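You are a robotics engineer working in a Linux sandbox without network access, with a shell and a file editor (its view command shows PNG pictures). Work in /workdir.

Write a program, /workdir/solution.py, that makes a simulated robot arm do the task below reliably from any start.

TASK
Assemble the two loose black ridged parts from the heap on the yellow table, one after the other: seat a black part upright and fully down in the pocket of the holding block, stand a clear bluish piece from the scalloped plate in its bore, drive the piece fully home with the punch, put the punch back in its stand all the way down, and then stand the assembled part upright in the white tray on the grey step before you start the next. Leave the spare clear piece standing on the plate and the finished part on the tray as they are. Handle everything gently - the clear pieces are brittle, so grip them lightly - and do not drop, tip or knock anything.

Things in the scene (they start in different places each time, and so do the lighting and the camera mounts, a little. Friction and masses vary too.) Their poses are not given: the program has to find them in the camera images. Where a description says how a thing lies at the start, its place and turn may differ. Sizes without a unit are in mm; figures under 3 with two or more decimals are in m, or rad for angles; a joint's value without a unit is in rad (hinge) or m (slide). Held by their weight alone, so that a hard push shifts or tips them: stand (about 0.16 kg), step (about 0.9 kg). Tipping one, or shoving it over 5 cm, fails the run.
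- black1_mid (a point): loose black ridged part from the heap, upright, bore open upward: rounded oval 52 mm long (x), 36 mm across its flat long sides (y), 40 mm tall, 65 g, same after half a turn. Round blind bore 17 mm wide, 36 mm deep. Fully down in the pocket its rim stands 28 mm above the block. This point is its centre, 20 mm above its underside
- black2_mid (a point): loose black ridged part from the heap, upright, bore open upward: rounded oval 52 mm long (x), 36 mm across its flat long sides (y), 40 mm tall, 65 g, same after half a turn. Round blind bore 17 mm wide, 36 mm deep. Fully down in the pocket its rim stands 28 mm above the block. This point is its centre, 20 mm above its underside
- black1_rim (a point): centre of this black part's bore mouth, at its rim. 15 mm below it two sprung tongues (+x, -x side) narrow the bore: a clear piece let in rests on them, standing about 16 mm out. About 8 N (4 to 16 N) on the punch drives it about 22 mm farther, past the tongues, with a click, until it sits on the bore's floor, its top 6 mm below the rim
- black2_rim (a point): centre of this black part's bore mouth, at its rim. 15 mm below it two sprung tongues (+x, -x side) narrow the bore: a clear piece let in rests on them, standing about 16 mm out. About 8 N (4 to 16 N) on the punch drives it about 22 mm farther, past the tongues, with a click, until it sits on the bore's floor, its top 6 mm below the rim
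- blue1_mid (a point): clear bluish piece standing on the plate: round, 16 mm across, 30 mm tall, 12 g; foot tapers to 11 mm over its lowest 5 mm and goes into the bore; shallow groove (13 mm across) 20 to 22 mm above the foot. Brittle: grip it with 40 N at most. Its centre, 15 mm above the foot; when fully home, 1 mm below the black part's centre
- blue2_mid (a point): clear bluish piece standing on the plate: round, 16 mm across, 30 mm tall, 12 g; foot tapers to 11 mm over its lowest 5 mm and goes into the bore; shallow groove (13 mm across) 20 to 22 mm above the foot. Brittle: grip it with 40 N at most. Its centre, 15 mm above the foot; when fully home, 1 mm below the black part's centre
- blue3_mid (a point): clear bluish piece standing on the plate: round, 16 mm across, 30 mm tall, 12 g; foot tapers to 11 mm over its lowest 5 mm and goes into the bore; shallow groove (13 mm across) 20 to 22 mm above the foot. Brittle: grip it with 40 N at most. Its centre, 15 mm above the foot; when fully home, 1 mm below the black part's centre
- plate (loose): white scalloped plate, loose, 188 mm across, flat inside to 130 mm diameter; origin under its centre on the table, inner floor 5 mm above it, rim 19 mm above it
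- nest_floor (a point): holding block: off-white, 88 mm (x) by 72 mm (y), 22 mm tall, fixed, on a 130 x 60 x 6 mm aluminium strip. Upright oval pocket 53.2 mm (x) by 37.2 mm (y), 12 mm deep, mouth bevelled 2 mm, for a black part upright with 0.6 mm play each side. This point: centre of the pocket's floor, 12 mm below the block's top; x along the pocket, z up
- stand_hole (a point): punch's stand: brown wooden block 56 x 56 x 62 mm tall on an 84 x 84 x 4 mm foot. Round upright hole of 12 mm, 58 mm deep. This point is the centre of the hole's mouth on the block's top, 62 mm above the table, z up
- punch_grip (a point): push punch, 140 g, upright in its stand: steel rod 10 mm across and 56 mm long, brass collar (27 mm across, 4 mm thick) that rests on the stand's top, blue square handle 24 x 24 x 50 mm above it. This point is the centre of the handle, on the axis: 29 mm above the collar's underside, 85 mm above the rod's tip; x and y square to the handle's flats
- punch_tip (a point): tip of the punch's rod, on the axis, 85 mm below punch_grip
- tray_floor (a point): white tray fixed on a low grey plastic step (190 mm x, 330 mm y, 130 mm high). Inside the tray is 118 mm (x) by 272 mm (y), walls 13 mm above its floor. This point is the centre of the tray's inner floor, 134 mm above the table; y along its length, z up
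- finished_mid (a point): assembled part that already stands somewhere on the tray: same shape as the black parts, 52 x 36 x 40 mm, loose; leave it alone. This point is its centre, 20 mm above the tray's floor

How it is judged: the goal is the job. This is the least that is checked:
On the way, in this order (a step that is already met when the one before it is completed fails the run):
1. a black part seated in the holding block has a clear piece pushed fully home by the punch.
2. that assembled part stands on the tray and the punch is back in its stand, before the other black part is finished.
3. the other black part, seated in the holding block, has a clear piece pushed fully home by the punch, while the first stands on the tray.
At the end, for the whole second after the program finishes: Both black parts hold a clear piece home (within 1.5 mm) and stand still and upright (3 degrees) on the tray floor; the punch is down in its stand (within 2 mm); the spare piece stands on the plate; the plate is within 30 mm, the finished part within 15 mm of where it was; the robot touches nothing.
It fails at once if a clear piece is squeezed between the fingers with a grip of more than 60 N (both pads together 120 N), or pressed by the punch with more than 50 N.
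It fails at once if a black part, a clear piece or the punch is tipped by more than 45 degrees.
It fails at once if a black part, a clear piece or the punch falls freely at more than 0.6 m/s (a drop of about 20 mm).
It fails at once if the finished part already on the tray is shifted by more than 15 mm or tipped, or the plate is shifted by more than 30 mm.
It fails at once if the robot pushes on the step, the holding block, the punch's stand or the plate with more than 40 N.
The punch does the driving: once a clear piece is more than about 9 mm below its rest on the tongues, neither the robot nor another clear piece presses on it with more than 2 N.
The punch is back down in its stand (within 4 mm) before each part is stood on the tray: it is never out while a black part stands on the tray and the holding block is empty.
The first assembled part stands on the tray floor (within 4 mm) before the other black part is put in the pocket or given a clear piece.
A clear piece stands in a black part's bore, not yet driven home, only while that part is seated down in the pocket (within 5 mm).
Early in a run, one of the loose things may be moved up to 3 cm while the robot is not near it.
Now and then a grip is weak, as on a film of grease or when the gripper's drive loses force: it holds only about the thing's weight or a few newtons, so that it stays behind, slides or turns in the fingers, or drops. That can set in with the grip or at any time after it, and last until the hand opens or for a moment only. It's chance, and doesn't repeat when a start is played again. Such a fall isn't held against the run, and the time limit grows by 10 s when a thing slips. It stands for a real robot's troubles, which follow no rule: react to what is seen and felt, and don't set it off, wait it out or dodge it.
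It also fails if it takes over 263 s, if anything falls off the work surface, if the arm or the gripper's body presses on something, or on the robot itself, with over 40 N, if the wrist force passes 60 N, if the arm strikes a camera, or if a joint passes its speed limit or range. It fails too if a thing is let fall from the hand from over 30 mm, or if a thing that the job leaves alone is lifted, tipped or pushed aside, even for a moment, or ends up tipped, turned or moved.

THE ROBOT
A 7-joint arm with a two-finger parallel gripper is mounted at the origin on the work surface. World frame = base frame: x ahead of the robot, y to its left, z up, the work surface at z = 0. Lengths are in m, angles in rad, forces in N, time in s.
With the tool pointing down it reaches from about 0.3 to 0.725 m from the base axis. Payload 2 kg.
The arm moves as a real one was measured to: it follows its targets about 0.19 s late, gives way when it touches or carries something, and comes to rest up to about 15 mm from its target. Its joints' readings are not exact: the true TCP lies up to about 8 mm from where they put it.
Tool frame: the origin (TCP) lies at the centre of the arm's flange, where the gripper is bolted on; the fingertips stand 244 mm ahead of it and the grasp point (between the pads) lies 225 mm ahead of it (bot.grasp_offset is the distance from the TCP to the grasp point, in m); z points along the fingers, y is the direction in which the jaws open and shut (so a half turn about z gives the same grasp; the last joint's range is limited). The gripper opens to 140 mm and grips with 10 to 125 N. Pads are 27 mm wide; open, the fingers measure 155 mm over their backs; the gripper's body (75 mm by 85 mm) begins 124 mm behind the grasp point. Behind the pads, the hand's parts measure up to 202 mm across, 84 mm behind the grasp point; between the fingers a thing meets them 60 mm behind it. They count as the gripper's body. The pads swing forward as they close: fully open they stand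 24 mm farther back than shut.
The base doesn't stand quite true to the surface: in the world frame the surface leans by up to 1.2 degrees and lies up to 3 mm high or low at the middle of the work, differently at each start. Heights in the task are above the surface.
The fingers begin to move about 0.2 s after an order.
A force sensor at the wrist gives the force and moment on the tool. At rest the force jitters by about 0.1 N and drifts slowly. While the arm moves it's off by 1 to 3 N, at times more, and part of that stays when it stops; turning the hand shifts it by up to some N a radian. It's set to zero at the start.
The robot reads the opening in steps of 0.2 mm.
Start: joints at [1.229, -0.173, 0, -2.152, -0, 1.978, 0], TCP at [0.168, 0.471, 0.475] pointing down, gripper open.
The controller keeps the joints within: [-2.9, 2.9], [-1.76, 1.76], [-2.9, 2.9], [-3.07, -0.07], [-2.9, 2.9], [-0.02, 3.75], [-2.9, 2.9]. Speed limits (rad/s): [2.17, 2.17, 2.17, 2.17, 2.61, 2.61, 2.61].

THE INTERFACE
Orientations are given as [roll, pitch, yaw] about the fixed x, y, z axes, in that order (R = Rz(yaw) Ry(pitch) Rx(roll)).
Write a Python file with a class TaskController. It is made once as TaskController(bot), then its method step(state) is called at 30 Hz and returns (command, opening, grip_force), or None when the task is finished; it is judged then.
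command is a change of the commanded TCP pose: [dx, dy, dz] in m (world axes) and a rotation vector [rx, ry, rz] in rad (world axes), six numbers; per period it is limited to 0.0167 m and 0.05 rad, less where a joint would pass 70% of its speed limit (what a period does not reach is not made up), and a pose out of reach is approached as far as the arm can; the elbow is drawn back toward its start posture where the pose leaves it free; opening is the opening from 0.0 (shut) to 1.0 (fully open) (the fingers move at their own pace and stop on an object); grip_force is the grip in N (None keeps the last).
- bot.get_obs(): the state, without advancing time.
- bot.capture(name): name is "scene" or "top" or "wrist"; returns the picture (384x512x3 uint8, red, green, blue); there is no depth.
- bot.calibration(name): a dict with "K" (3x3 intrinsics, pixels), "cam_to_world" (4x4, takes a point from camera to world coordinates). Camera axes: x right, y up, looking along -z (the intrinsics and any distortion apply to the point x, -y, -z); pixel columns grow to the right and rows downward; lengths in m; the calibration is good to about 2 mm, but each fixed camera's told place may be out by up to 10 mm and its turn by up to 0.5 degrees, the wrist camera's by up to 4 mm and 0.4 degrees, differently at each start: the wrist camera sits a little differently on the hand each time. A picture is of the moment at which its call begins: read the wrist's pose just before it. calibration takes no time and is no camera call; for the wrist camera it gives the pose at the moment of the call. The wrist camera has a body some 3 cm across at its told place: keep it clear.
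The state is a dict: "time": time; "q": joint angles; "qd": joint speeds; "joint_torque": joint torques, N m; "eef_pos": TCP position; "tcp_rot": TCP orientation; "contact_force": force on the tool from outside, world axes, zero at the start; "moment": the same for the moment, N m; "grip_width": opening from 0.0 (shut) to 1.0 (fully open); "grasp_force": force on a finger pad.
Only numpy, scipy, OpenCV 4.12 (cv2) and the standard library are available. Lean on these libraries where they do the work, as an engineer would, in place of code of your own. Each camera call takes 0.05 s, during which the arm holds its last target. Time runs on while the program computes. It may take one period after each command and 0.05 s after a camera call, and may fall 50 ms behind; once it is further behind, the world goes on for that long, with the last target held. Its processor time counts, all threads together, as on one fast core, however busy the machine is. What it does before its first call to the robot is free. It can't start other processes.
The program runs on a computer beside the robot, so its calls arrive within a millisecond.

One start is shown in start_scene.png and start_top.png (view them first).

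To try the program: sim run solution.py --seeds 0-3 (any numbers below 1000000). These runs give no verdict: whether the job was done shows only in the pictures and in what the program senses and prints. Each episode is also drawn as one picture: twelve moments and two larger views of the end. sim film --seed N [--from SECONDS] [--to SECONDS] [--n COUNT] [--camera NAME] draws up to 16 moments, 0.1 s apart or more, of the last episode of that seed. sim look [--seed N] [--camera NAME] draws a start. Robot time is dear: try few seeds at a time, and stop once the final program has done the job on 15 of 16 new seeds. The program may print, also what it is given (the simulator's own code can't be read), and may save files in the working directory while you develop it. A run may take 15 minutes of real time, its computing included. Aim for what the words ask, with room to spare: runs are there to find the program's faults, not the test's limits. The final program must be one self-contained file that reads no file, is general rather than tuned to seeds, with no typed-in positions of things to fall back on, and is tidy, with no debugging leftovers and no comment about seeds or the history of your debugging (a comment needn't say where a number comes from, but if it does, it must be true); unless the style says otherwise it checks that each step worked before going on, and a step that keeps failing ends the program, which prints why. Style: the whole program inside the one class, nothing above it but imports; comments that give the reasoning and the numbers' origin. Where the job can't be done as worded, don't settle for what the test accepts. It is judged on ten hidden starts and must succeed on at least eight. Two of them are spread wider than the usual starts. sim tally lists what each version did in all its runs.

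View /workdir/start_scene.png

View /workdir/start_top.png

```bash
cd /workdir; ls -la; sim --help; sim run --help; sim look --help; sim film --help; nproc; python3 -c "import cv2, scipy, numpy; print(cv2.__version__, scipy.__version__, numpy.__version__)"
```

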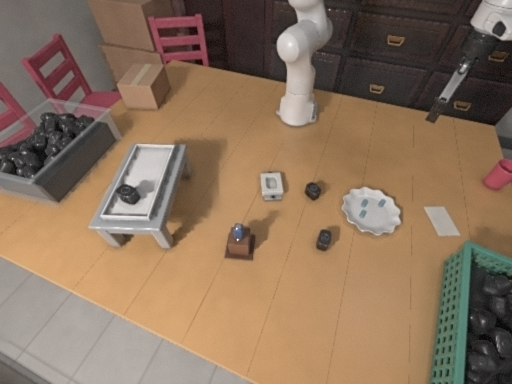

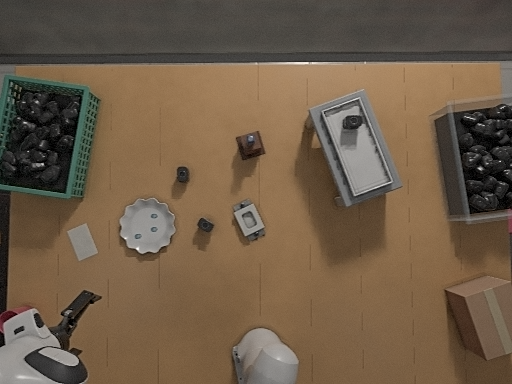

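```text
total 544
drwxr-xr-x  3 agent agent   4096 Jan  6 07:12 .
drwxr-xr-x 23 root  root    4096 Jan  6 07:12 ..
drwxr-xr-x  2 agent agent   4096 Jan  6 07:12 pics
-rw-r--r--  1 agent agent 264727 Jan  1  1970 start_scene.png
-rw-r--r--  1 agent agent 276031 Jan  1  1970 start_top.png
usage: sim [-h] {run,look,film,tally} ...

positional arguments:
  {run,look,film,tally}

options:
  -h, --help            show this help message and exit
usage: sim run [-h] [--seeds SEEDS] [--film] program

positional arguments:
  program

options:
  -h, --help     show this help message and exit
  --seeds SEEDS
  --film
usage: sim look [-h] [--seed SEED] [--camera CAMERA]

options:
  -h, --help       show this help message and exit
  --seed SEED
  --camera CAMERA
usage: sim film [-h] [--seed SEED] [--from START] [--to STOP] [--n N]
                [--camera CAMERA]

options:
  -h, --help       show this help message and exit
  --seed SEED
  --from START
  --to STOP
  --n N
  --camera CAMERA
4
4.12.0 1.16.1 2.3.5
```

```bash
cd /workdir; ls -la pics; sim look --seed 1; sim look --seed 1 --camera wrist; sim look --seed 2 --camera top; sim tally; ls -la pics; which gcc; pip list 2>/dev/null
```

```text
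total 8
drwxr-xr-x 2 agent agent 4096 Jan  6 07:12 .
drwxr-xr-x 3 agent agent 4096 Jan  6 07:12 ..
picture: /workdir/pics/look_1.png
picture: /workdir/pics/look_2.png
picture: /workdir/pics/look_3.png
no runs yet
total 776
drwxr-xr-x 2 agent agent   4096 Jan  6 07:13 .
drwxr-xr-x 3 agent agent   4096 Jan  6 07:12 ..
-rw-r--r-- 1 agent agent 269341 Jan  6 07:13 look_1.png
-rw-r--r-- 1 agent agent 241058 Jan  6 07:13 look_2.png
-rw-r--r-- 1 agent agent 273496 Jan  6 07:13 look_3.png
which: no gcc in (/usr/local/sbin:/usr/local/bin:/usr/sbin:/usr/bin:/sbin:/bin)
```

View /workdir/pics/look_1.png

View /workdir/pics/look_2.png

View /workdir/pics/look_3.png

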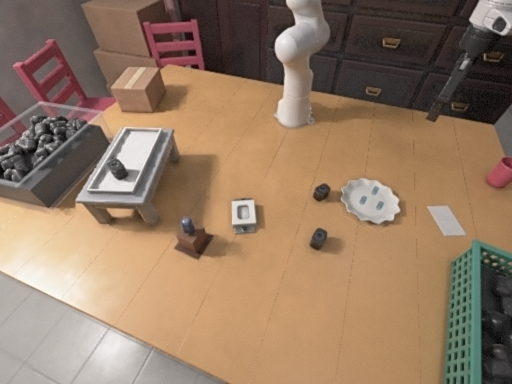

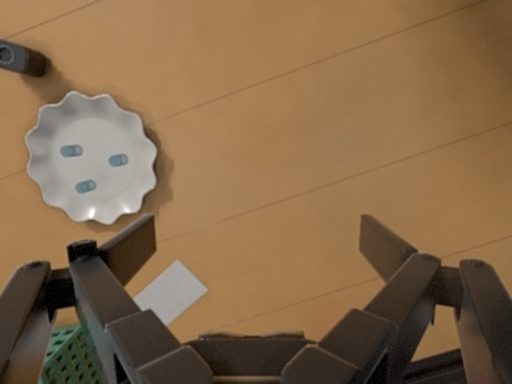

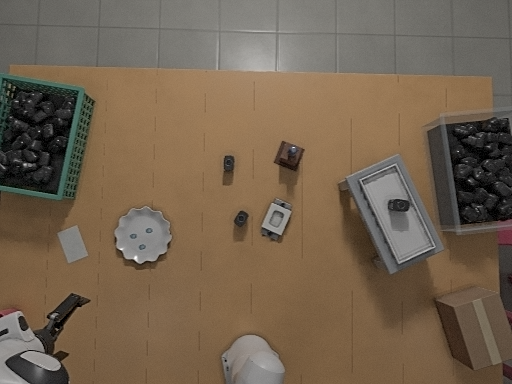

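```bash
cd /workdir; mkdir -p dev data; cat > dev/probe0.py <<'E'
import numpy as np, cv2, pickle, os, time
class TaskController:
    def __init__(s, bot):
        s.bot=bot
    def step(s, st):
        np.set_printoptions(precision=4, suppress=True)
        d={'st':st}
        for n in ('scene','top','wrist'):
            c=s.bot.calibration(n); d[n]=(s.bot.capture(n),c)
        k=len([f for f in os.listdir('/workdir/data') if f.startswith('s0_')])
        if k<2:
            print(st, s.bot.grasp_offset, [a for a in dir(s.bot) if not a.startswith('_')])
            for n in ('scene','top','wrist'): print(n,d[n][1])
        pickle.dump(d,open('/workdir/data/s0_%d.pkl'%k,'wb'))
        return None
E
time sim run dev/probe0.py --seeds 0-11; ls data pics
```

```text
seed 0: ran (1.45 s)
  peaks (forces smoothed over 0.04 s; joint_speed as a share of its limit): {'wrist_N': 0.03, 'joint_speed': 0.0}
seed 1: ran (1.45 s)
  peaks (forces smoothed over 0.04 s; joint_speed as a share of its limit): {'wrist_N': 0.04, 'joint_speed': 0.0}
  printed:
    {'time': 0.0, 'q': array([ 1.229 , -0.1745,  0.    , -2.1545,  0.    ,  1.9784, -0.    ]), 'qd': array([-0.0026, -0.    ,  0.0031,  0.0024,  0.002 ,  0.0025,  0.0012]), 'joint_torque': array([ -0.4697, -25.215 ,  -0.6089,  24.2791,   0.6927,   2.6803,
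             0.1534]), 'eef_pos': array([0.1674, 0.4705, 0.4743]), 'tcp_rot': array([-3.1416,  0.0015,  1.229 ]), 'contact_force': array([0., 0., 0.]), 'moment': array([ 0.0057, -0.013 ,  0.0038]), 'grasp_force': 0.0, 'grip_width': 0.9999642857142856} 0.2251 ['IKError', 'calibration', 'capture', 'get_obs', 'grasp_offset']
    scene {'K': array([[254.7926,   0.    , 258.7025],
           [  0.    , 254.7926, 186.7801],
           [  0.    ,   0.    ,   1.    ]]), 'cam_to_world': array([[-0.353 , -0.6991,  0.6219,  0.9994],
           [ 0.9355, -0.2728,  0.2244,  0.1989],
           [ 0.0128,  0.661 ,  0.7503,  0.6637],
           [ 0.    ,  0.    ,  0.    ,  1.    ]])}
    top {'K': array([[373.3615,   0.    , 251.1714],
           [  0.    , 373.3615, 192.5241],
           [  0.    ,   0.    ,   1.    ]]), 'cam_to_world': array([[-0.0201,  0.9975, -0.0673,  0.4553],
           [-0.9998, -0.0203, -0.0022,  0.0222],
           [-0.0036,  0.0672,  0.9977,  1.2709],
           [ 0.    ,  0.    ,  0.    ,  1.    ]])}
    wrist {'K': array([[302.4967,   0.    , 261.716 ],
           [  0.    , 302.4967, 193.0136],
           [  0.    ,   0.    ,   1.    ]]), 'cam_to_world': array([[-0.9421, -0.3288, -0.0664,  0.1442],
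           [ 0.3355, -0.9233, -0.1872,  0.4073],
           [ 0.0003, -0.1986,  0.9801,  0.4548],
           [ 0.    ,  0.    ,  0.    ,  1.    ]])}
seed 2: ran (1.45 s)
  peaks (forces smoothed over 0.04 s; joint_speed as a share of its limit): {'wrist_N': 0.05, 'joint_speed': 0.0}
  printed:
    {'time': 0.0, 'q': array([ 1.229 , -0.1745, -0.    , -2.1545, -0.    ,  1.9784,  0.    ]), 'qd': array([ 0.0019,  0.0008,  0.0017, -0.002 ,  0.0014,  0.0012,  0.0005]), 'joint_torque': array([ -0.0956, -25.8856,  -0.2692,  24.0816,   0.6569,   2.6073,
             0.0744]), 'eef_pos': array([0.1674, 0.4704, 0.4743]), 'tcp_rot': array([-3.1416,  0.0015,  1.229 ]), 'contact_force': array([0., 0., 0.]), 'moment': array([ 0.0014,  0.0074, -0.0041]), 'grasp_force': 0.0, 'grip_width': 0.9999642857142856} 0.2251 ['IKError', 'calibration', 'capture', 'get_obs', 'grasp_offset']
    scene {'K': array([[254.7926,   0.    , 258.7025],
           [  0.    , 254.7926, 186.7801],
           [  0.    ,   0.    ,   1.    ]]), 'cam_to_world': array([[-0.4145, -0.6968,  0.5854,  0.9994],
           [ 0.9101, -0.317 ,  0.2671,  0.2181],
           [-0.0006,  0.6434,  0.7655,  0.6996],
           [ 0.    ,  0.    ,  0.    ,  1.    ]])}
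    top {'K': array([[373.3615,   0.    , 251.1714],
           [  0.    , 373.3615, 192.5241],
           [  0.    ,   0.    ,   1.    ]]), 'cam_to_world': array([[ 0.0139,  0.9963, -0.0844,  0.4447],
           [-0.9998,  0.0148,  0.0098,  0.0181],
           [ 0.011 ,  0.0843,  0.9964,  1.2786],
           [ 0.    ,  0.    ,  0.    ,  1.    ]])}
    wrist {'K': array([[302.4967,   0.    , 261.716 ],
           [  0.    , 302.4967, 193.0136],
           [  0.    ,   0.    ,   1.    ]]), 'cam_to_world': array([[-0.942 , -0.3289, -0.0664,  0.1442],
           [ 0.3355, -0.9232, -0.1872,  0.4073],
           [ 0.0003, -0.1986,  0.9801,  0.4548],
           [ 0.    ,  0.    ,  0.    ,  1.    ]])}
seed 3: ran (1.45 s)
  peaks (forces smoothed over 0.04 s; joint_speed as a share of its limit): {'wrist_N': 0.03, 'joint_speed': 0.0}
seed 4: ran (1.45 s)
  peaks (forces smoothed over 0.04 s; joint_speed as a share of its limit): {'wrist_N': 0.03, 'joint_speed': 0.0}
seed 5: ran (1.45 s)
  peaks (forces smoothed over 0.04 s; joint_speed as a share of its limit): {'wrist_N': 0.04, 'joint_speed': 0.0}
seed 6: ran (1.45 s)
  peaks (forces smoothed over 0.04 s; joint_speed as a share of its limit): {'wrist_N': 0.03, 'joint_speed': 0.0}
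seed 7: ran (1.45 s)
  peaks (forces smoothed over 0.04 s; joint_speed as a share of its limit): {'wrist_N': 0.03, 'joint_speed': 0.0}
seed 8: ran (1.45 s)
  peaks (forces smoothed over 0.04 s; joint_speed as a share of its limit): {'wrist_N': 0.02, 'joint_speed': 0.0}
seed 9: ran (1.45 s)
  peaks (forces smoothed over 0.04 s; joint_speed as a share of its limit): {'wrist_N': 0.02, 'joint_speed': 0.0}
seed 10: ran (1.45 s)
  peaks (forces smoothed over 0.04 s; joint_speed as a share of its limit): {'wrist_N': 0.02, 'joint_speed': 0.0}
seed 11: ran (1.45 s)
  peaks (forces smoothed over 0.04 s; joint_speed as a share of its limit): {'wrist_N': 0.03, 'joint_speed': 0.0}
12 run
data:
s0_0.pkl
s0_1.pkl
s0_10.pkl
s0_11.pkl
s0_2.pkl
s0_3.pkl
s0_4.pkl
s0_5.pkl
s0_6.pkl
s0_7.pkl
s0_8.pkl
s0_9.pkl

pics:
look_1.png
look_2.png
look_3.png

real	0m12.672s
user	0m0.021s
sys	0m0.008s
```

```bash
cd /workdir; cat > dev/v0.py <<'E'
import pickle, numpy as np, cv2
ims=[]
for k in range(12):
    d=pickle.load(open(f'data/s0_{k}.pkl','rb'))
    ims.append(d['top'][0][:,:,::-1])
    print(k,d['top'][1]['cam_to_world'][:3,3].round(3), d['top'][0].mean())
cv2.imwrite('pics/tops.png',np.vstack([np.hstack([i[40:320] for i in ims[r*3:r*3+3]]) for r in range(4)]))
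from scipy.spatial.transform import Rotation as R
st=d['st'];T=np.eye(4);T[:3,:3]=R.from_euler('xyz',st['tcp_rot']).as_matrix();T[:3,3]=st['eef_pos']
print((np.linalg.inv(T)@d['wrist'][1]['cam_to_world']).round(4))
E
python3 dev/v0.py
```

View /workdir/pics/tops.png

```text
0 [0.455 0.022 1.271] 102.98731146918402
1 [0.445 0.018 1.279] 98.17259555392795
2 [0.436 0.012 1.275] 101.95130411783855
3 [ 0.457 -0.005  1.254] 106.76422119140625
4 [0.447 0.01  1.259] 97.0635969373915
5 [0.451 0.012 1.275] 100.56589762369792
6 [0.49  0.002 1.268] 88.65627034505208
7 [ 0.418 -0.011  1.255] 104.25000508626302
8 [0.466 0.03  1.276] 101.14358011881511
9 [0.477 0.028 1.269] 89.24808247884114
10 [0.431 0.02  1.278] 106.04361470540364
11 [ 0.491 -0.002  1.283] 98.38470458984375
[[ 3.000e-04 -9.798e-01 -2.002e-01 -6.730e-02]
 [-1.000e+00 -4.000e-04  2.000e-04 -7.000e-04]
 [-3.000e-04  2.002e-01 -9.798e-01  1.960e-02]
 [ 0.000e+00  0.000e+00  0.000e+00  1.000e+00]]
```

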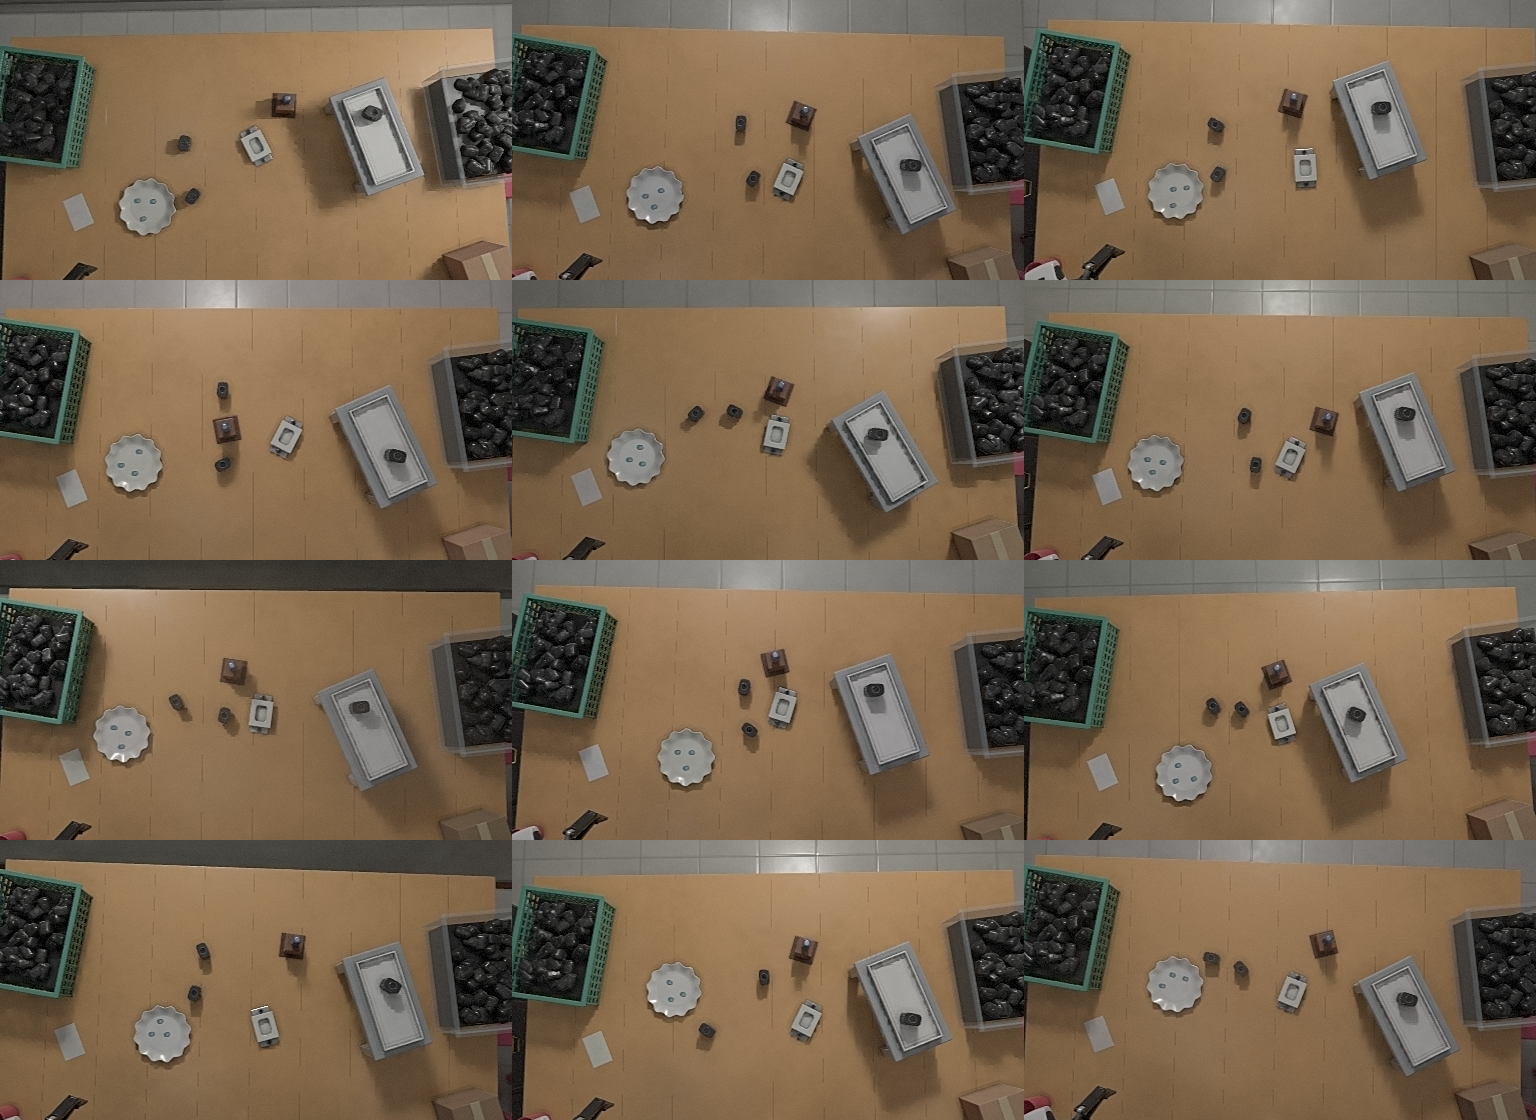

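```bash
cd /workdir; cat > dev/v1.py <<'E'
import pickle, numpy as np, cv2
ims=[]
for k in (0,11):
    d=pickle.load(open(f'data/s0_{k}.pkl','rb'))
    im=d['top'][0][100:290,100:470,::-1]
    ims.append(cv2.resize(im,None,fx=4,fy=4,interpolation=cv2.INTER_CUBIC))
cv2.imwrite('pics/a.png',np.vstack(ims))
E
python3 dev/v1.py
```

View /workdir/pics/a.png

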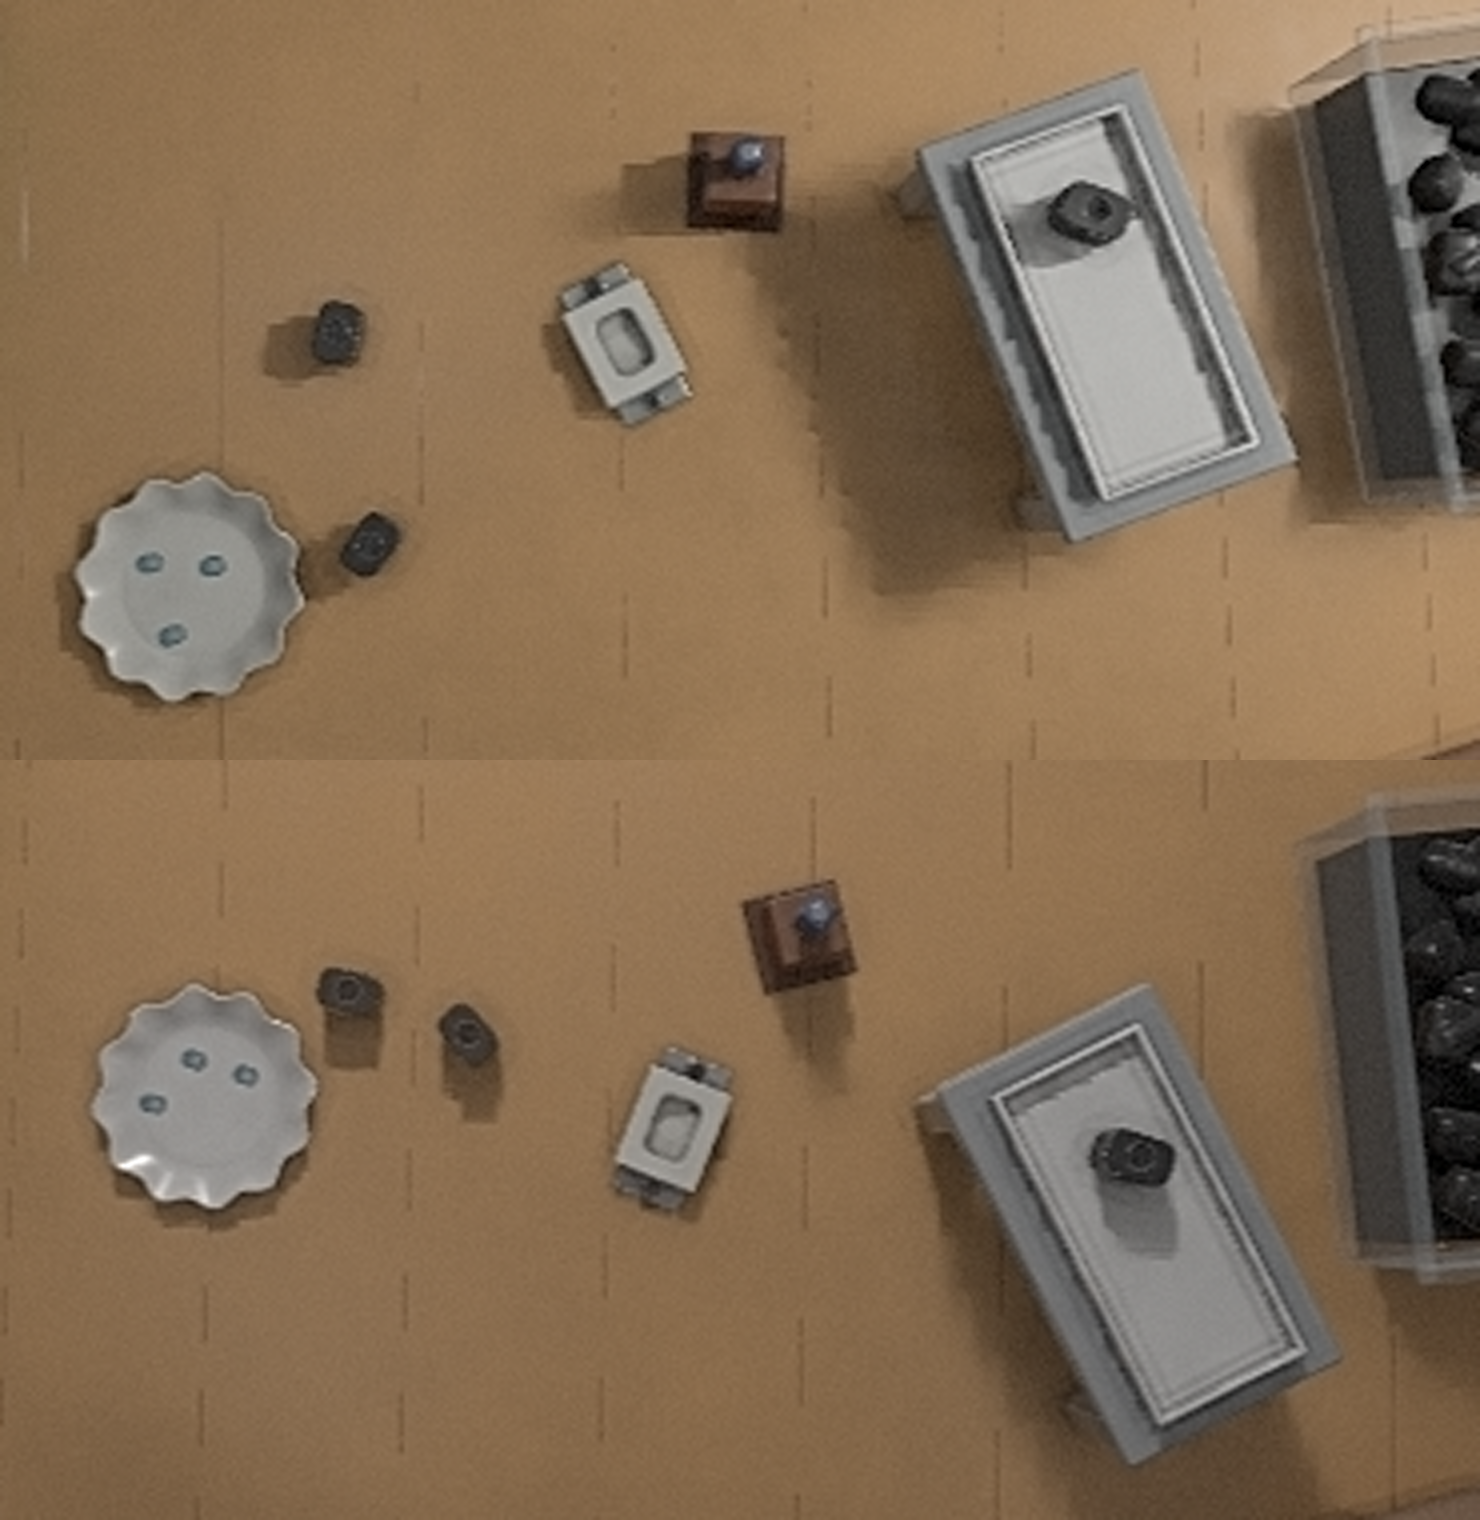

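```bash
cd /workdir; cat > dev/coarse.py <<'E'
import numpy as np, cv2
from scipy import ndimage
X0,Y0,RES=0.15,-0.75,0.002
def project(cal,P):
    T=cal['cam_to_world'];K=cal['K']
    c=(P-T[:3,3])@T[:3,:3]*[1,-1,-1]
    return c[...,:2]/c[...,2:]*[K[0,0],K[1,1]]+K[:2,2]
def ortho(img,cal,z):
    gx,gy=np.meshgrid(X0+RES*np.arange(700//2),Y0+RES*np.arange(1500//2))
    uv=project(cal,np.stack([gx,gy,np.full_like(gx,z)],-1)).astype(np.float32)
    return cv2.remap(img,uv[...,0],uv[...,1],cv2.INTER_LINEAR).astype(np.float32)
def blobs(m):
    out=[]
    for c in cv2.findContours(m.astype(np.uint8),cv2.RETR_EXTERNAL,cv2.CHAIN_APPROX_NONE)[0]:
        a=cv2.contourArea(c)*RES**2
        if a<2e-4: continue
        (u,v),(w,h),an=cv2.minAreaRect(c)
        if w<h: w,h,an=h,w,an+90
        out.append(dict(p=np.array([X0+u*RES,Y0+v*RES]),L=w*RES,W=h*RES,yaw=np.radians(an),A=a,c=c))
    return out
def op(m,d): return cv2.morphologyEx(m.astype(np.uint8),cv2.MORPH_OPEN,cv2.getStructuringElement(cv2.MORPH_ELLIPSE,(d,d)))
def classes(o):
    o=cv2.GaussianBlur(o,(0,0),1)
    s=o.sum(2)+10
    warm=(o[...,0]-o[...,2])/s
    t=warm>0.12
    ref=np.median(s[t]); tw=np.median(warm[t])
    neutral=warm<0.45*tw
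    red=(o[...,0]-o[...,1])/s
    return neutral, s/ref, red-np.median(red[t]), warm
def survey(img,cal):
    r={}
    n,v,red,warm=classes(ortho(img,cal,0.02))
    def best(bs,L,W): return sorted(bs,key=lambda b:abs(b['L']-L)/L+abs(b['W']-W)/W+abs(b['A']/(L*W)-0.85))
    white=blobs(op(ndimage.binary_fill_holes(n&(v>0.65)),9))
    r['plate']=best(white,.185,.185)[0]
    nb=blobs(op(ndimage.binary_fill_holes(n),7))
    r['nest']=best(nb,.13,.075)[0]
    r['black']=best(blobs(op(n&(v<0.6),7)),.056,.04)[:2]
    r['stand']=best(blobs(op(ndimage.binary_fill_holes((red>0.02)&(v<0.8)|(n&(v<.0))),5)),.085,.085)[0]
    n,v,red,warm=classes(ortho(img,cal,0.13))
    r['step']=best(blobs(op(ndimage.binary_fill_holes(n&(v>0.65)),41)),.33,.19)[0]
    return r
if __name__=='__main__':
    import pickle
    for k in range(12):
        d=pickle.load(open(f'data/s0_{k}.pkl','rb'))
        r=survey(*d['top'])
        print(k,' | '.join('%s %.3f %.3f %.0fx%.0f %.0f'%(n,*b['p'],b['L']*1e3,b['W']*1e3,np.degrees(b['yaw'])) for n,b in [(n,r[n]) for n in ('plate','nest','stand','step')]+[('b',b) for b in r['black']]))
E
python3 dev/coarse.py
```

```text
0 plate 0.367 0.376 184x182 126 | nest 0.562 0.009 125x73 27 | stand 0.690 -0.086 80x65 86 | step 0.577 -0.359 326x193 18 | b 0.681 -0.675 53x38 4 | b 0.577 0.253 38x30 180
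1 plate 0.405 0.367 185x185 11 | nest 0.465 -0.079 128x74 157 | stand 0.170 -0.634 91x47 63 | step 0.485 -0.434 328x194 25 | b 0.515 -0.501 58x38 90 | b 0.172 0.607 78x21 135
2 plate 0.387 0.362 182x181 87 | nest 0.476 -0.072 127x73 4 | stand 0.677 -0.025 70x54 77 | step 0.626 -0.289 330x192 21 | b 0.682 -0.327 58x44 90 | b 0.169 0.596 72x21 135
3 plate 0.452 0.396 184x183 8 | nest 0.533 -0.109 127x74 153 | stand 0.558 0.086 80x78 10 | step 0.496 -0.396 329x191 23 | b 0.466 -0.473 55x42 83 | b 0.445 0.100 42x28 121
4 plate 0.461 0.433 185x184 70 | nest 0.526 -0.035 127x73 167 | stand 0.654 -0.038 79x49 63 | step 0.464 -0.356 326x188 29 | b 0.519 -0.373 62x39 81 | b 0.167 0.604 68x21 135
5 plate 0.441 0.431 183x181 141 | nest 0.465 -0.023 126x73 153 | stand 0.585 -0.136 81x80 75 | step 0.546 -0.373 327x190 21 | b 0.611 -0.411 57x45 81 | b 0.613 0.605 46x30 153
6 plate 0.469 0.434 183x183 22 | nest 0.544 -0.030 125x74 174 | stand 0.655 0.069 55x22 85 | step 0.494 -0.349 331x201 24 | b 0.569 -0.364 54x38 98 | b 0.158 0.586 34x20 141
7 plate 0.387 0.282 183x182 75 | nest 0.561 -0.033 128x73 165 | stand 0.691 -0.007 62x42 102 | step 0.539 -0.324 327x191 20 | b 0.627 -0.337 54x42 90 | b 0.169 0.607 71x20 135
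8 plate 0.365 0.326 182x181 93 | nest 0.519 -0.005 126x75 17 | stand 0.173 -0.645 66x46 90 | step 0.513 -0.235 329x192 21 | b 0.542 -0.259 54x43 63 | b 0.172 0.603 75x21 137
9 plate 0.398 0.287 184x183 87 | nest 0.431 -0.052 130x73 16 | stand 0.701 -0.140 82x81 174 | step 0.520 -0.418 330x195 18 | b 0.573 -0.478 59x48 63 | b 0.164 0.588 54x21 135
10 plate 0.550 0.333 181x180 6 | nest 0.443 -0.115 126x72 153 | stand 0.657 -0.107 67x35 74 | step 0.500 -0.398 329x193 21 | b 0.445 -0.464 68x39 86 | b 0.162 0.591 53x20 131
11 plate 0.538 0.344 184x184 171 | nest 0.521 -0.053 126x73 159 | stand 0.685 -0.157 81x78 16 | step 0.454 -0.408 327x190 28 | b 0.505 -0.446 56x42 90 | b 0.706 0.592 71x30 169
```

```bash
cd /workdir; cat > dev/v2.py <<'E'
import pickle, numpy as np, cv2,sys
sys.path.insert(0,'dev')
from coarse import *
rows=[]
for k in (0,6,7,11):
    d=pickle.load(open(f'data/s0_{k}.pkl','rb'))
    o=ortho(*d['top'],0.02)[250:600,100:320]
    n,v,red,warm=classes(o)
    o=cv2.GaussianBlur(o,(0,0),1)
    hue=(o[...,1]-o[...,2])/(o[...,0]-o[...,2]+1e-3)
    f=lambda a,l,h:cv2.applyColorMap(np.clip((a-l)/(h-l)*255,0,255).astype(np.uint8),cv2.COLORMAP_JET)
    rows.append(np.vstack([o[...,::-1].astype(np.uint8).transpose(1,0,2),f(v,0,1.5).transpose(1,0,2),f(warm,-.05,.25).transpose(1,0,2),f(red,-.1,.1).transpose(1,0,2),f(hue,0,1).transpose(1,0,2)]))
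cv2.imwrite('pics/a.png',np.hstack(rows))
E
python3 dev/v2.py
```

View /workdir/pics/a.png

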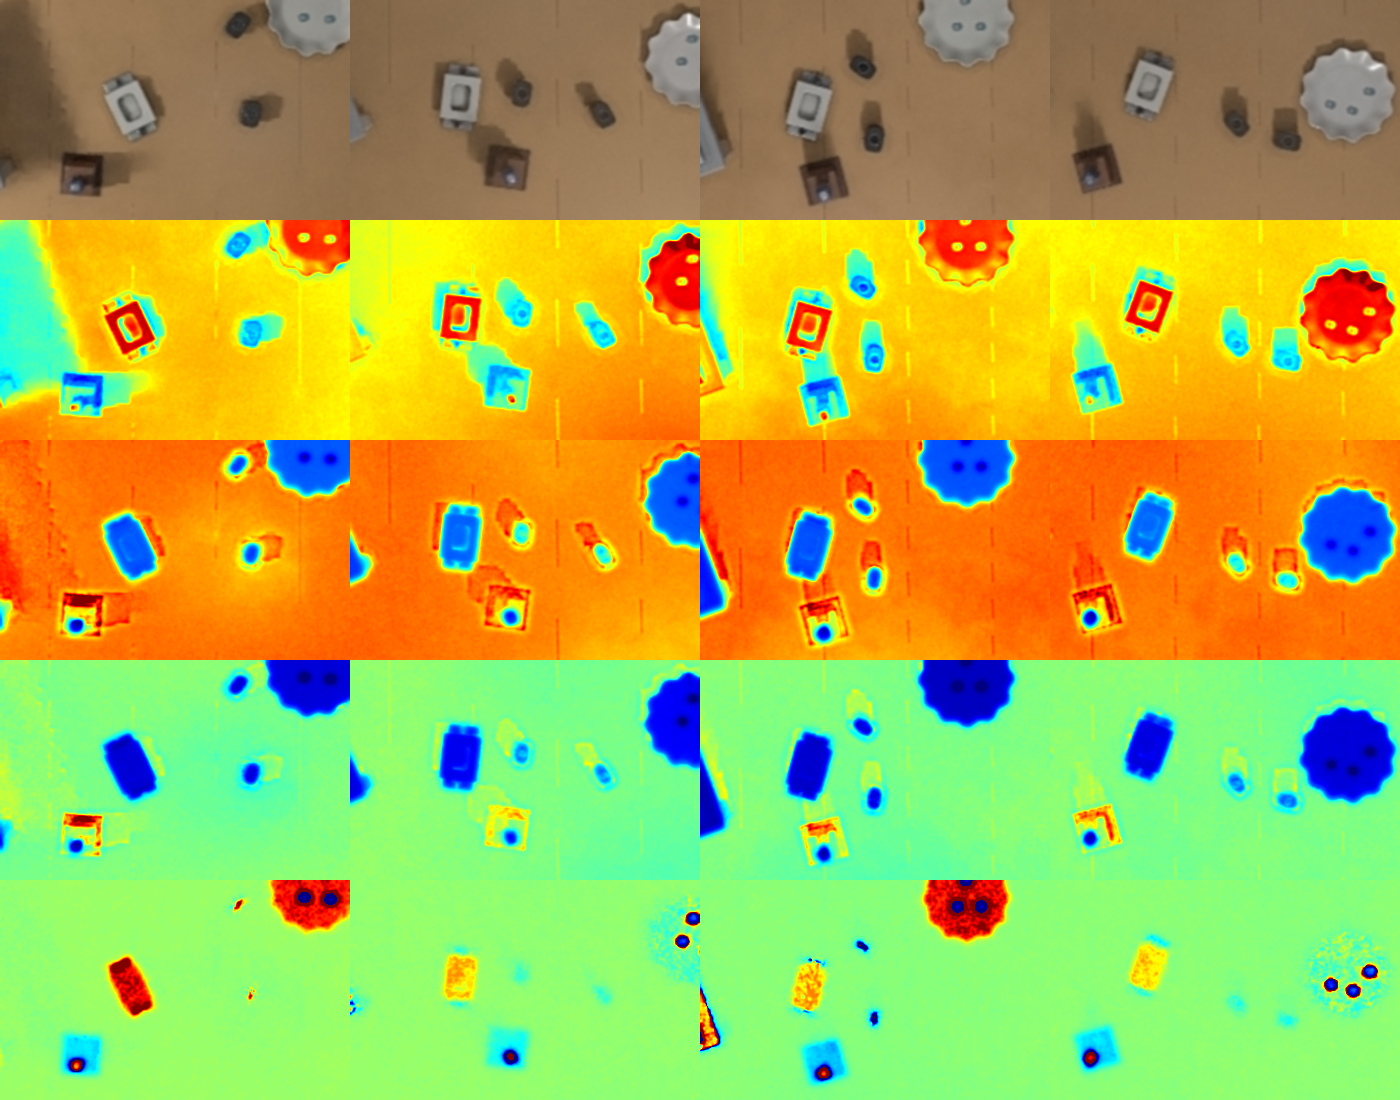

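```bash
cd /workdir; python3 - <<'E'
s=open('dev/coarse.py').read()
a=s.index("    r['black']=best"); b=s.index("    n,v,red,warm=classes(ortho(img,cal,0.13))")
s=s[:a]+'''    o=cv2.GaussianBlur(ortho(img,cal,0.02),(0,0),1)
    rb=o[...,0]-o[...,2]; hue=(o[...,1]-o[...,2])/np.maximum(rb,1)
    tw=np.median(warm[warm>.12]); th=np.median(hue[warm>.12])
    table=(warm>.75*tw)&(abs(hue-th)<.1)
    def ring(b):
        m=np.zeros(n.shape,np.uint8); cv2.drawContours(m,[b['c']],0,1,-1)
        d=cv2.distanceTransform(1-m,cv2.DIST_L2,3)
        return table[(d>4)&(d<10)].mean()
    r['stand']=best([b for b in blobs(op(ndimage.binary_fill_holes((hue<.78*th)&(v<0.9)),7)) if ring(b)>.6],.085,.085)[0]
    r['black']=best([b for b in blobs(op((warm<.82*tw)&(v<0.62),7)) if ring(b)>.6 and np.linalg.norm(b['p']-r['stand']['p'])>.06],.054,.038)[:3]
'''+s[b:]
open('dev/coarse.py','w').write(s)
E
python3 dev/coarse.py
```

```text
0 plate 0.367 0.376 184x182 126 | nest 0.562 0.009 125x73 27 | stand 0.700 -0.088 77x74 175 | step 0.577 -0.359 326x193 18 | b 0.399 0.226 52x38 135 | b 0.577 0.255 51x42 171 | b 0.165 0.595 66x30 90
1 plate 0.405 0.367 185x185 11 | nest 0.465 -0.079 128x74 157 | stand 0.681 -0.121 81x74 156 | step 0.485 -0.434 328x194 25 | b 0.463 0.039 52x33 153 | b 0.651 0.084 46x32 180 | b 0.175 0.602 98x41 125
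2 plate 0.387 0.362 182x181 87 | nest 0.476 -0.072 127x73 4 | stand 0.695 -0.025 79x74 165 | step 0.626 -0.289 330x192 21 | b 0.445 0.221 51x37 149 | b 0.615 0.235 48x33 48 | b 0.168 0.594 82x41 135
3 plate 0.452 0.396 184x183 8 | nest 0.533 -0.109 127x74 153 | stand 0.560 0.087 76x74 10 | step 0.496 -0.396 329x191 23 | b 0.444 0.097 54x41 125 | b 0.690 0.101 40x34 180 | b 0.169 0.618 83x38 135
4 plate 0.461 0.433 185x184 70 | nest 0.526 -0.035 127x73 167 | stand 0.671 -0.046 77x73 158 | step 0.464 -0.356 326x188 29 | b 0.602 0.235 49x34 135 | b 0.606 0.102 46x36 50 | b 0.171 0.597 92x39 123
5 plate 0.441 0.431 183x181 141 | nest 0.465 -0.023 126x73 153 | stand 0.587 -0.136 76x74 164 | step 0.546 -0.373 327x190 21 | b 0.437 0.093 50x34 180 | b 0.603 0.134 48x32 153 | b 0.170 0.591 91x39 119
6 plate 0.469 0.434 183x183 22 | nest 0.544 -0.030 125x74 174 | stand 0.688 0.066 69x63 173 | step 0.494 -0.349 331x201 24 | b 0.531 0.091 35x33 72 | b 0.162 0.586 44x24 90 | b 0.582 0.258 30x18 122
7 plate 0.387 0.282 183x182 75 | nest 0.561 -0.033 128x73 165 | stand 0.712 -0.002 78x75 16 | step 0.539 -0.324 327x191 20 | b 0.483 0.076 48x35 45 | b 0.627 0.098 46x36 180 | b 0.167 0.604 81x38 132
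8 plate 0.365 0.326 182x181 93 | nest 0.519 -0.005 126x75 17 | stand 0.687 0.007 77x74 21 | step 0.513 -0.235 329x192 21 | b 0.568 0.129 47x38 45 | b 0.584 0.223 47x38 9 | b 0.174 0.597 93x38 130
9 plate 0.398 0.287 184x183 87 | nest 0.431 -0.052 130x73 16 | stand 0.703 -0.139 77x74 175 | step 0.520 -0.418 330x195 18 | b 0.533 0.187 51x34 166 | b 0.167 0.586 60x34 90 | b 0.677 0.161 49x31 27
10 plate 0.550 0.333 181x180 6 | nest 0.443 -0.115 126x72 153 | stand 0.683 -0.109 77x72 164 | step 0.500 -0.398 329x193 21 | b 0.408 0.220 47x37 56 | b 0.161 0.589 62x34 128 | b 0.590 0.026 48x32 180
11 plate 0.538 0.344 184x184 171 | nest 0.521 -0.053 126x73 159 | stand 0.688 -0.158 75x74 16 | step 0.454 -0.408 327x190 28 | b 0.161 0.596 55x31 135 | b 0.630 0.225 47x33 84 | b 0.594 0.123 38x36 90
```

```bash
cd /workdir; (cat dev/coarse.py | sed '/^if __name__/,$d'; cat <<'E'
import pickle,os,time
from scipy.spatial.transform import Rotation as Rot
class TaskController:
    def __init__(s,bot):
        s.bot=bot; s.g=None; s.log=[]; s.shots=[]; s.open=1.0
    def step(s,st):
        s.st=st
        if s.g is None:
            s.p=st['eef_pos'].copy(); s.R=Rot.from_euler('xyz',st['tcp_rot']); s.g=s.main()
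        try: p,R=next(s.g)
        except StopIteration:
            pickle.dump((s.log,s.shots),open('/workdir/data/ex_%d.pkl'%(time.time()*1000%1e7),'wb')); return None
        c=np.r_[p-s.p,(R*s.R.inv()).as_rotvec()]; s.p=p.copy(); s.R=R
        s.log.append((st,p.copy(),R.as_quat(),s.open))
        return c,s.open,20
    def down(s,yaw): return Rot.from_euler('xyz',[np.pi,0,yaw])
    def move(s,p,yaw,v=0.25,T=None):
        p0=s.p.copy(); y0=s.R.as_euler('xyz')[2]; p=np.array(p)
        T=T or max(1.6*np.linalg.norm(p-p0)/v,1.6*abs(yaw-y0)/1.0,0.4); n=int(T*30)
        for i in range(1,n+1):
            a=i/n; a=a*a*(3-2*a)
            yield p0+a*(p-p0),s.down(y0+a*(yaw-y0))
    def wait(s,T):
        for i in range(int(T*30)): yield s.p,s.R
    def shot(s,tag,cam='wrist'):
        st=s.bot.get_obs(); c=s.bot.calibration(cam); s.shots.append((tag,st,c,s.bot.capture(cam)))
    def main(s):
        s.shot('top','top'); r=survey(s.shots[0][3],s.shots[0][2])
        bl=[b for b in r['black'] if b['p'][0]>.3]
        for o in (1,.7,.4,.25,.11,0):
            s.open=o; yield from s.wait(.8); s.shot('open%.2f'%o)
        s.open=.4
        for name,b,h in (('plate',r['plate'],.035),('black',bl[0],.04),('nest',r['nest'],.022),('stand',r['stand'],.116),('step',r['step'],.174)):
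            yield from s.move([*s.p[:2],max(s.p[2],.244+h+.08,.42)],s.R.as_euler('xyz')[2])
            yield from s.move([*b['p'],max(.244+h+.08,.42)],0.); yield from s.wait(.8); s.shot(name+'_hi')
            if name=='step': break
            yield from s.move([*b['p'],.244+h+.03],0.); yield from s.wait(.8); s.shot(name+'_lo')
            if name=='nest':
                for y in (1.5,-1.5,0):
                    yield from s.move(s.p,y); yield from s.wait(.8); s.shot(name+'_y')
                for ax in range(3):
                    for d in (.012,-.024,.012):
                        yield from s.move(s.p+np.eye(3)[ax]*d,0,T=abs(d)/.015); yield from s.wait(.6); s.shot('nest_d')
E
) > dev/ex1.py; sim run dev/ex1.py --seeds 0-1; ls data pics
```

```text
seed 0: ran (57.33 s, 0.12 s of it while the program computed)
  peaks (forces smoothed over 0.04 s; joint_speed as a share of its limit): {'wrist_N': 1.93, 'joint_speed': 0.36}
seed 1: ran (55.28 s, 0.12 s of it while the program computed)
  peaks (forces smoothed over 0.04 s; joint_speed as a share of its limit): {'wrist_N': 2.02, 'joint_speed': 0.41}
seed 0 drawn, picture: /workdir/pics/film_14_0.png
seed 1 drawn, picture: /workdir/pics/film_14_1.png
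2 run
data:
ex_9795235.pkl
ex_9796647.pkl
s0_0.pkl
s0_1.pkl
s0_10.pkl
s0_11.pkl
s0_2.pkl
s0_3.pkl
s0_4.pkl
s0_5.pkl
s0_6.pkl
s0_7.pkl
s0_8.pkl
s0_9.pkl

pics:
a.png
film_14_0.png
film_14_1.png
look_1.png
look_2.png
look_3.png
tops.png
```

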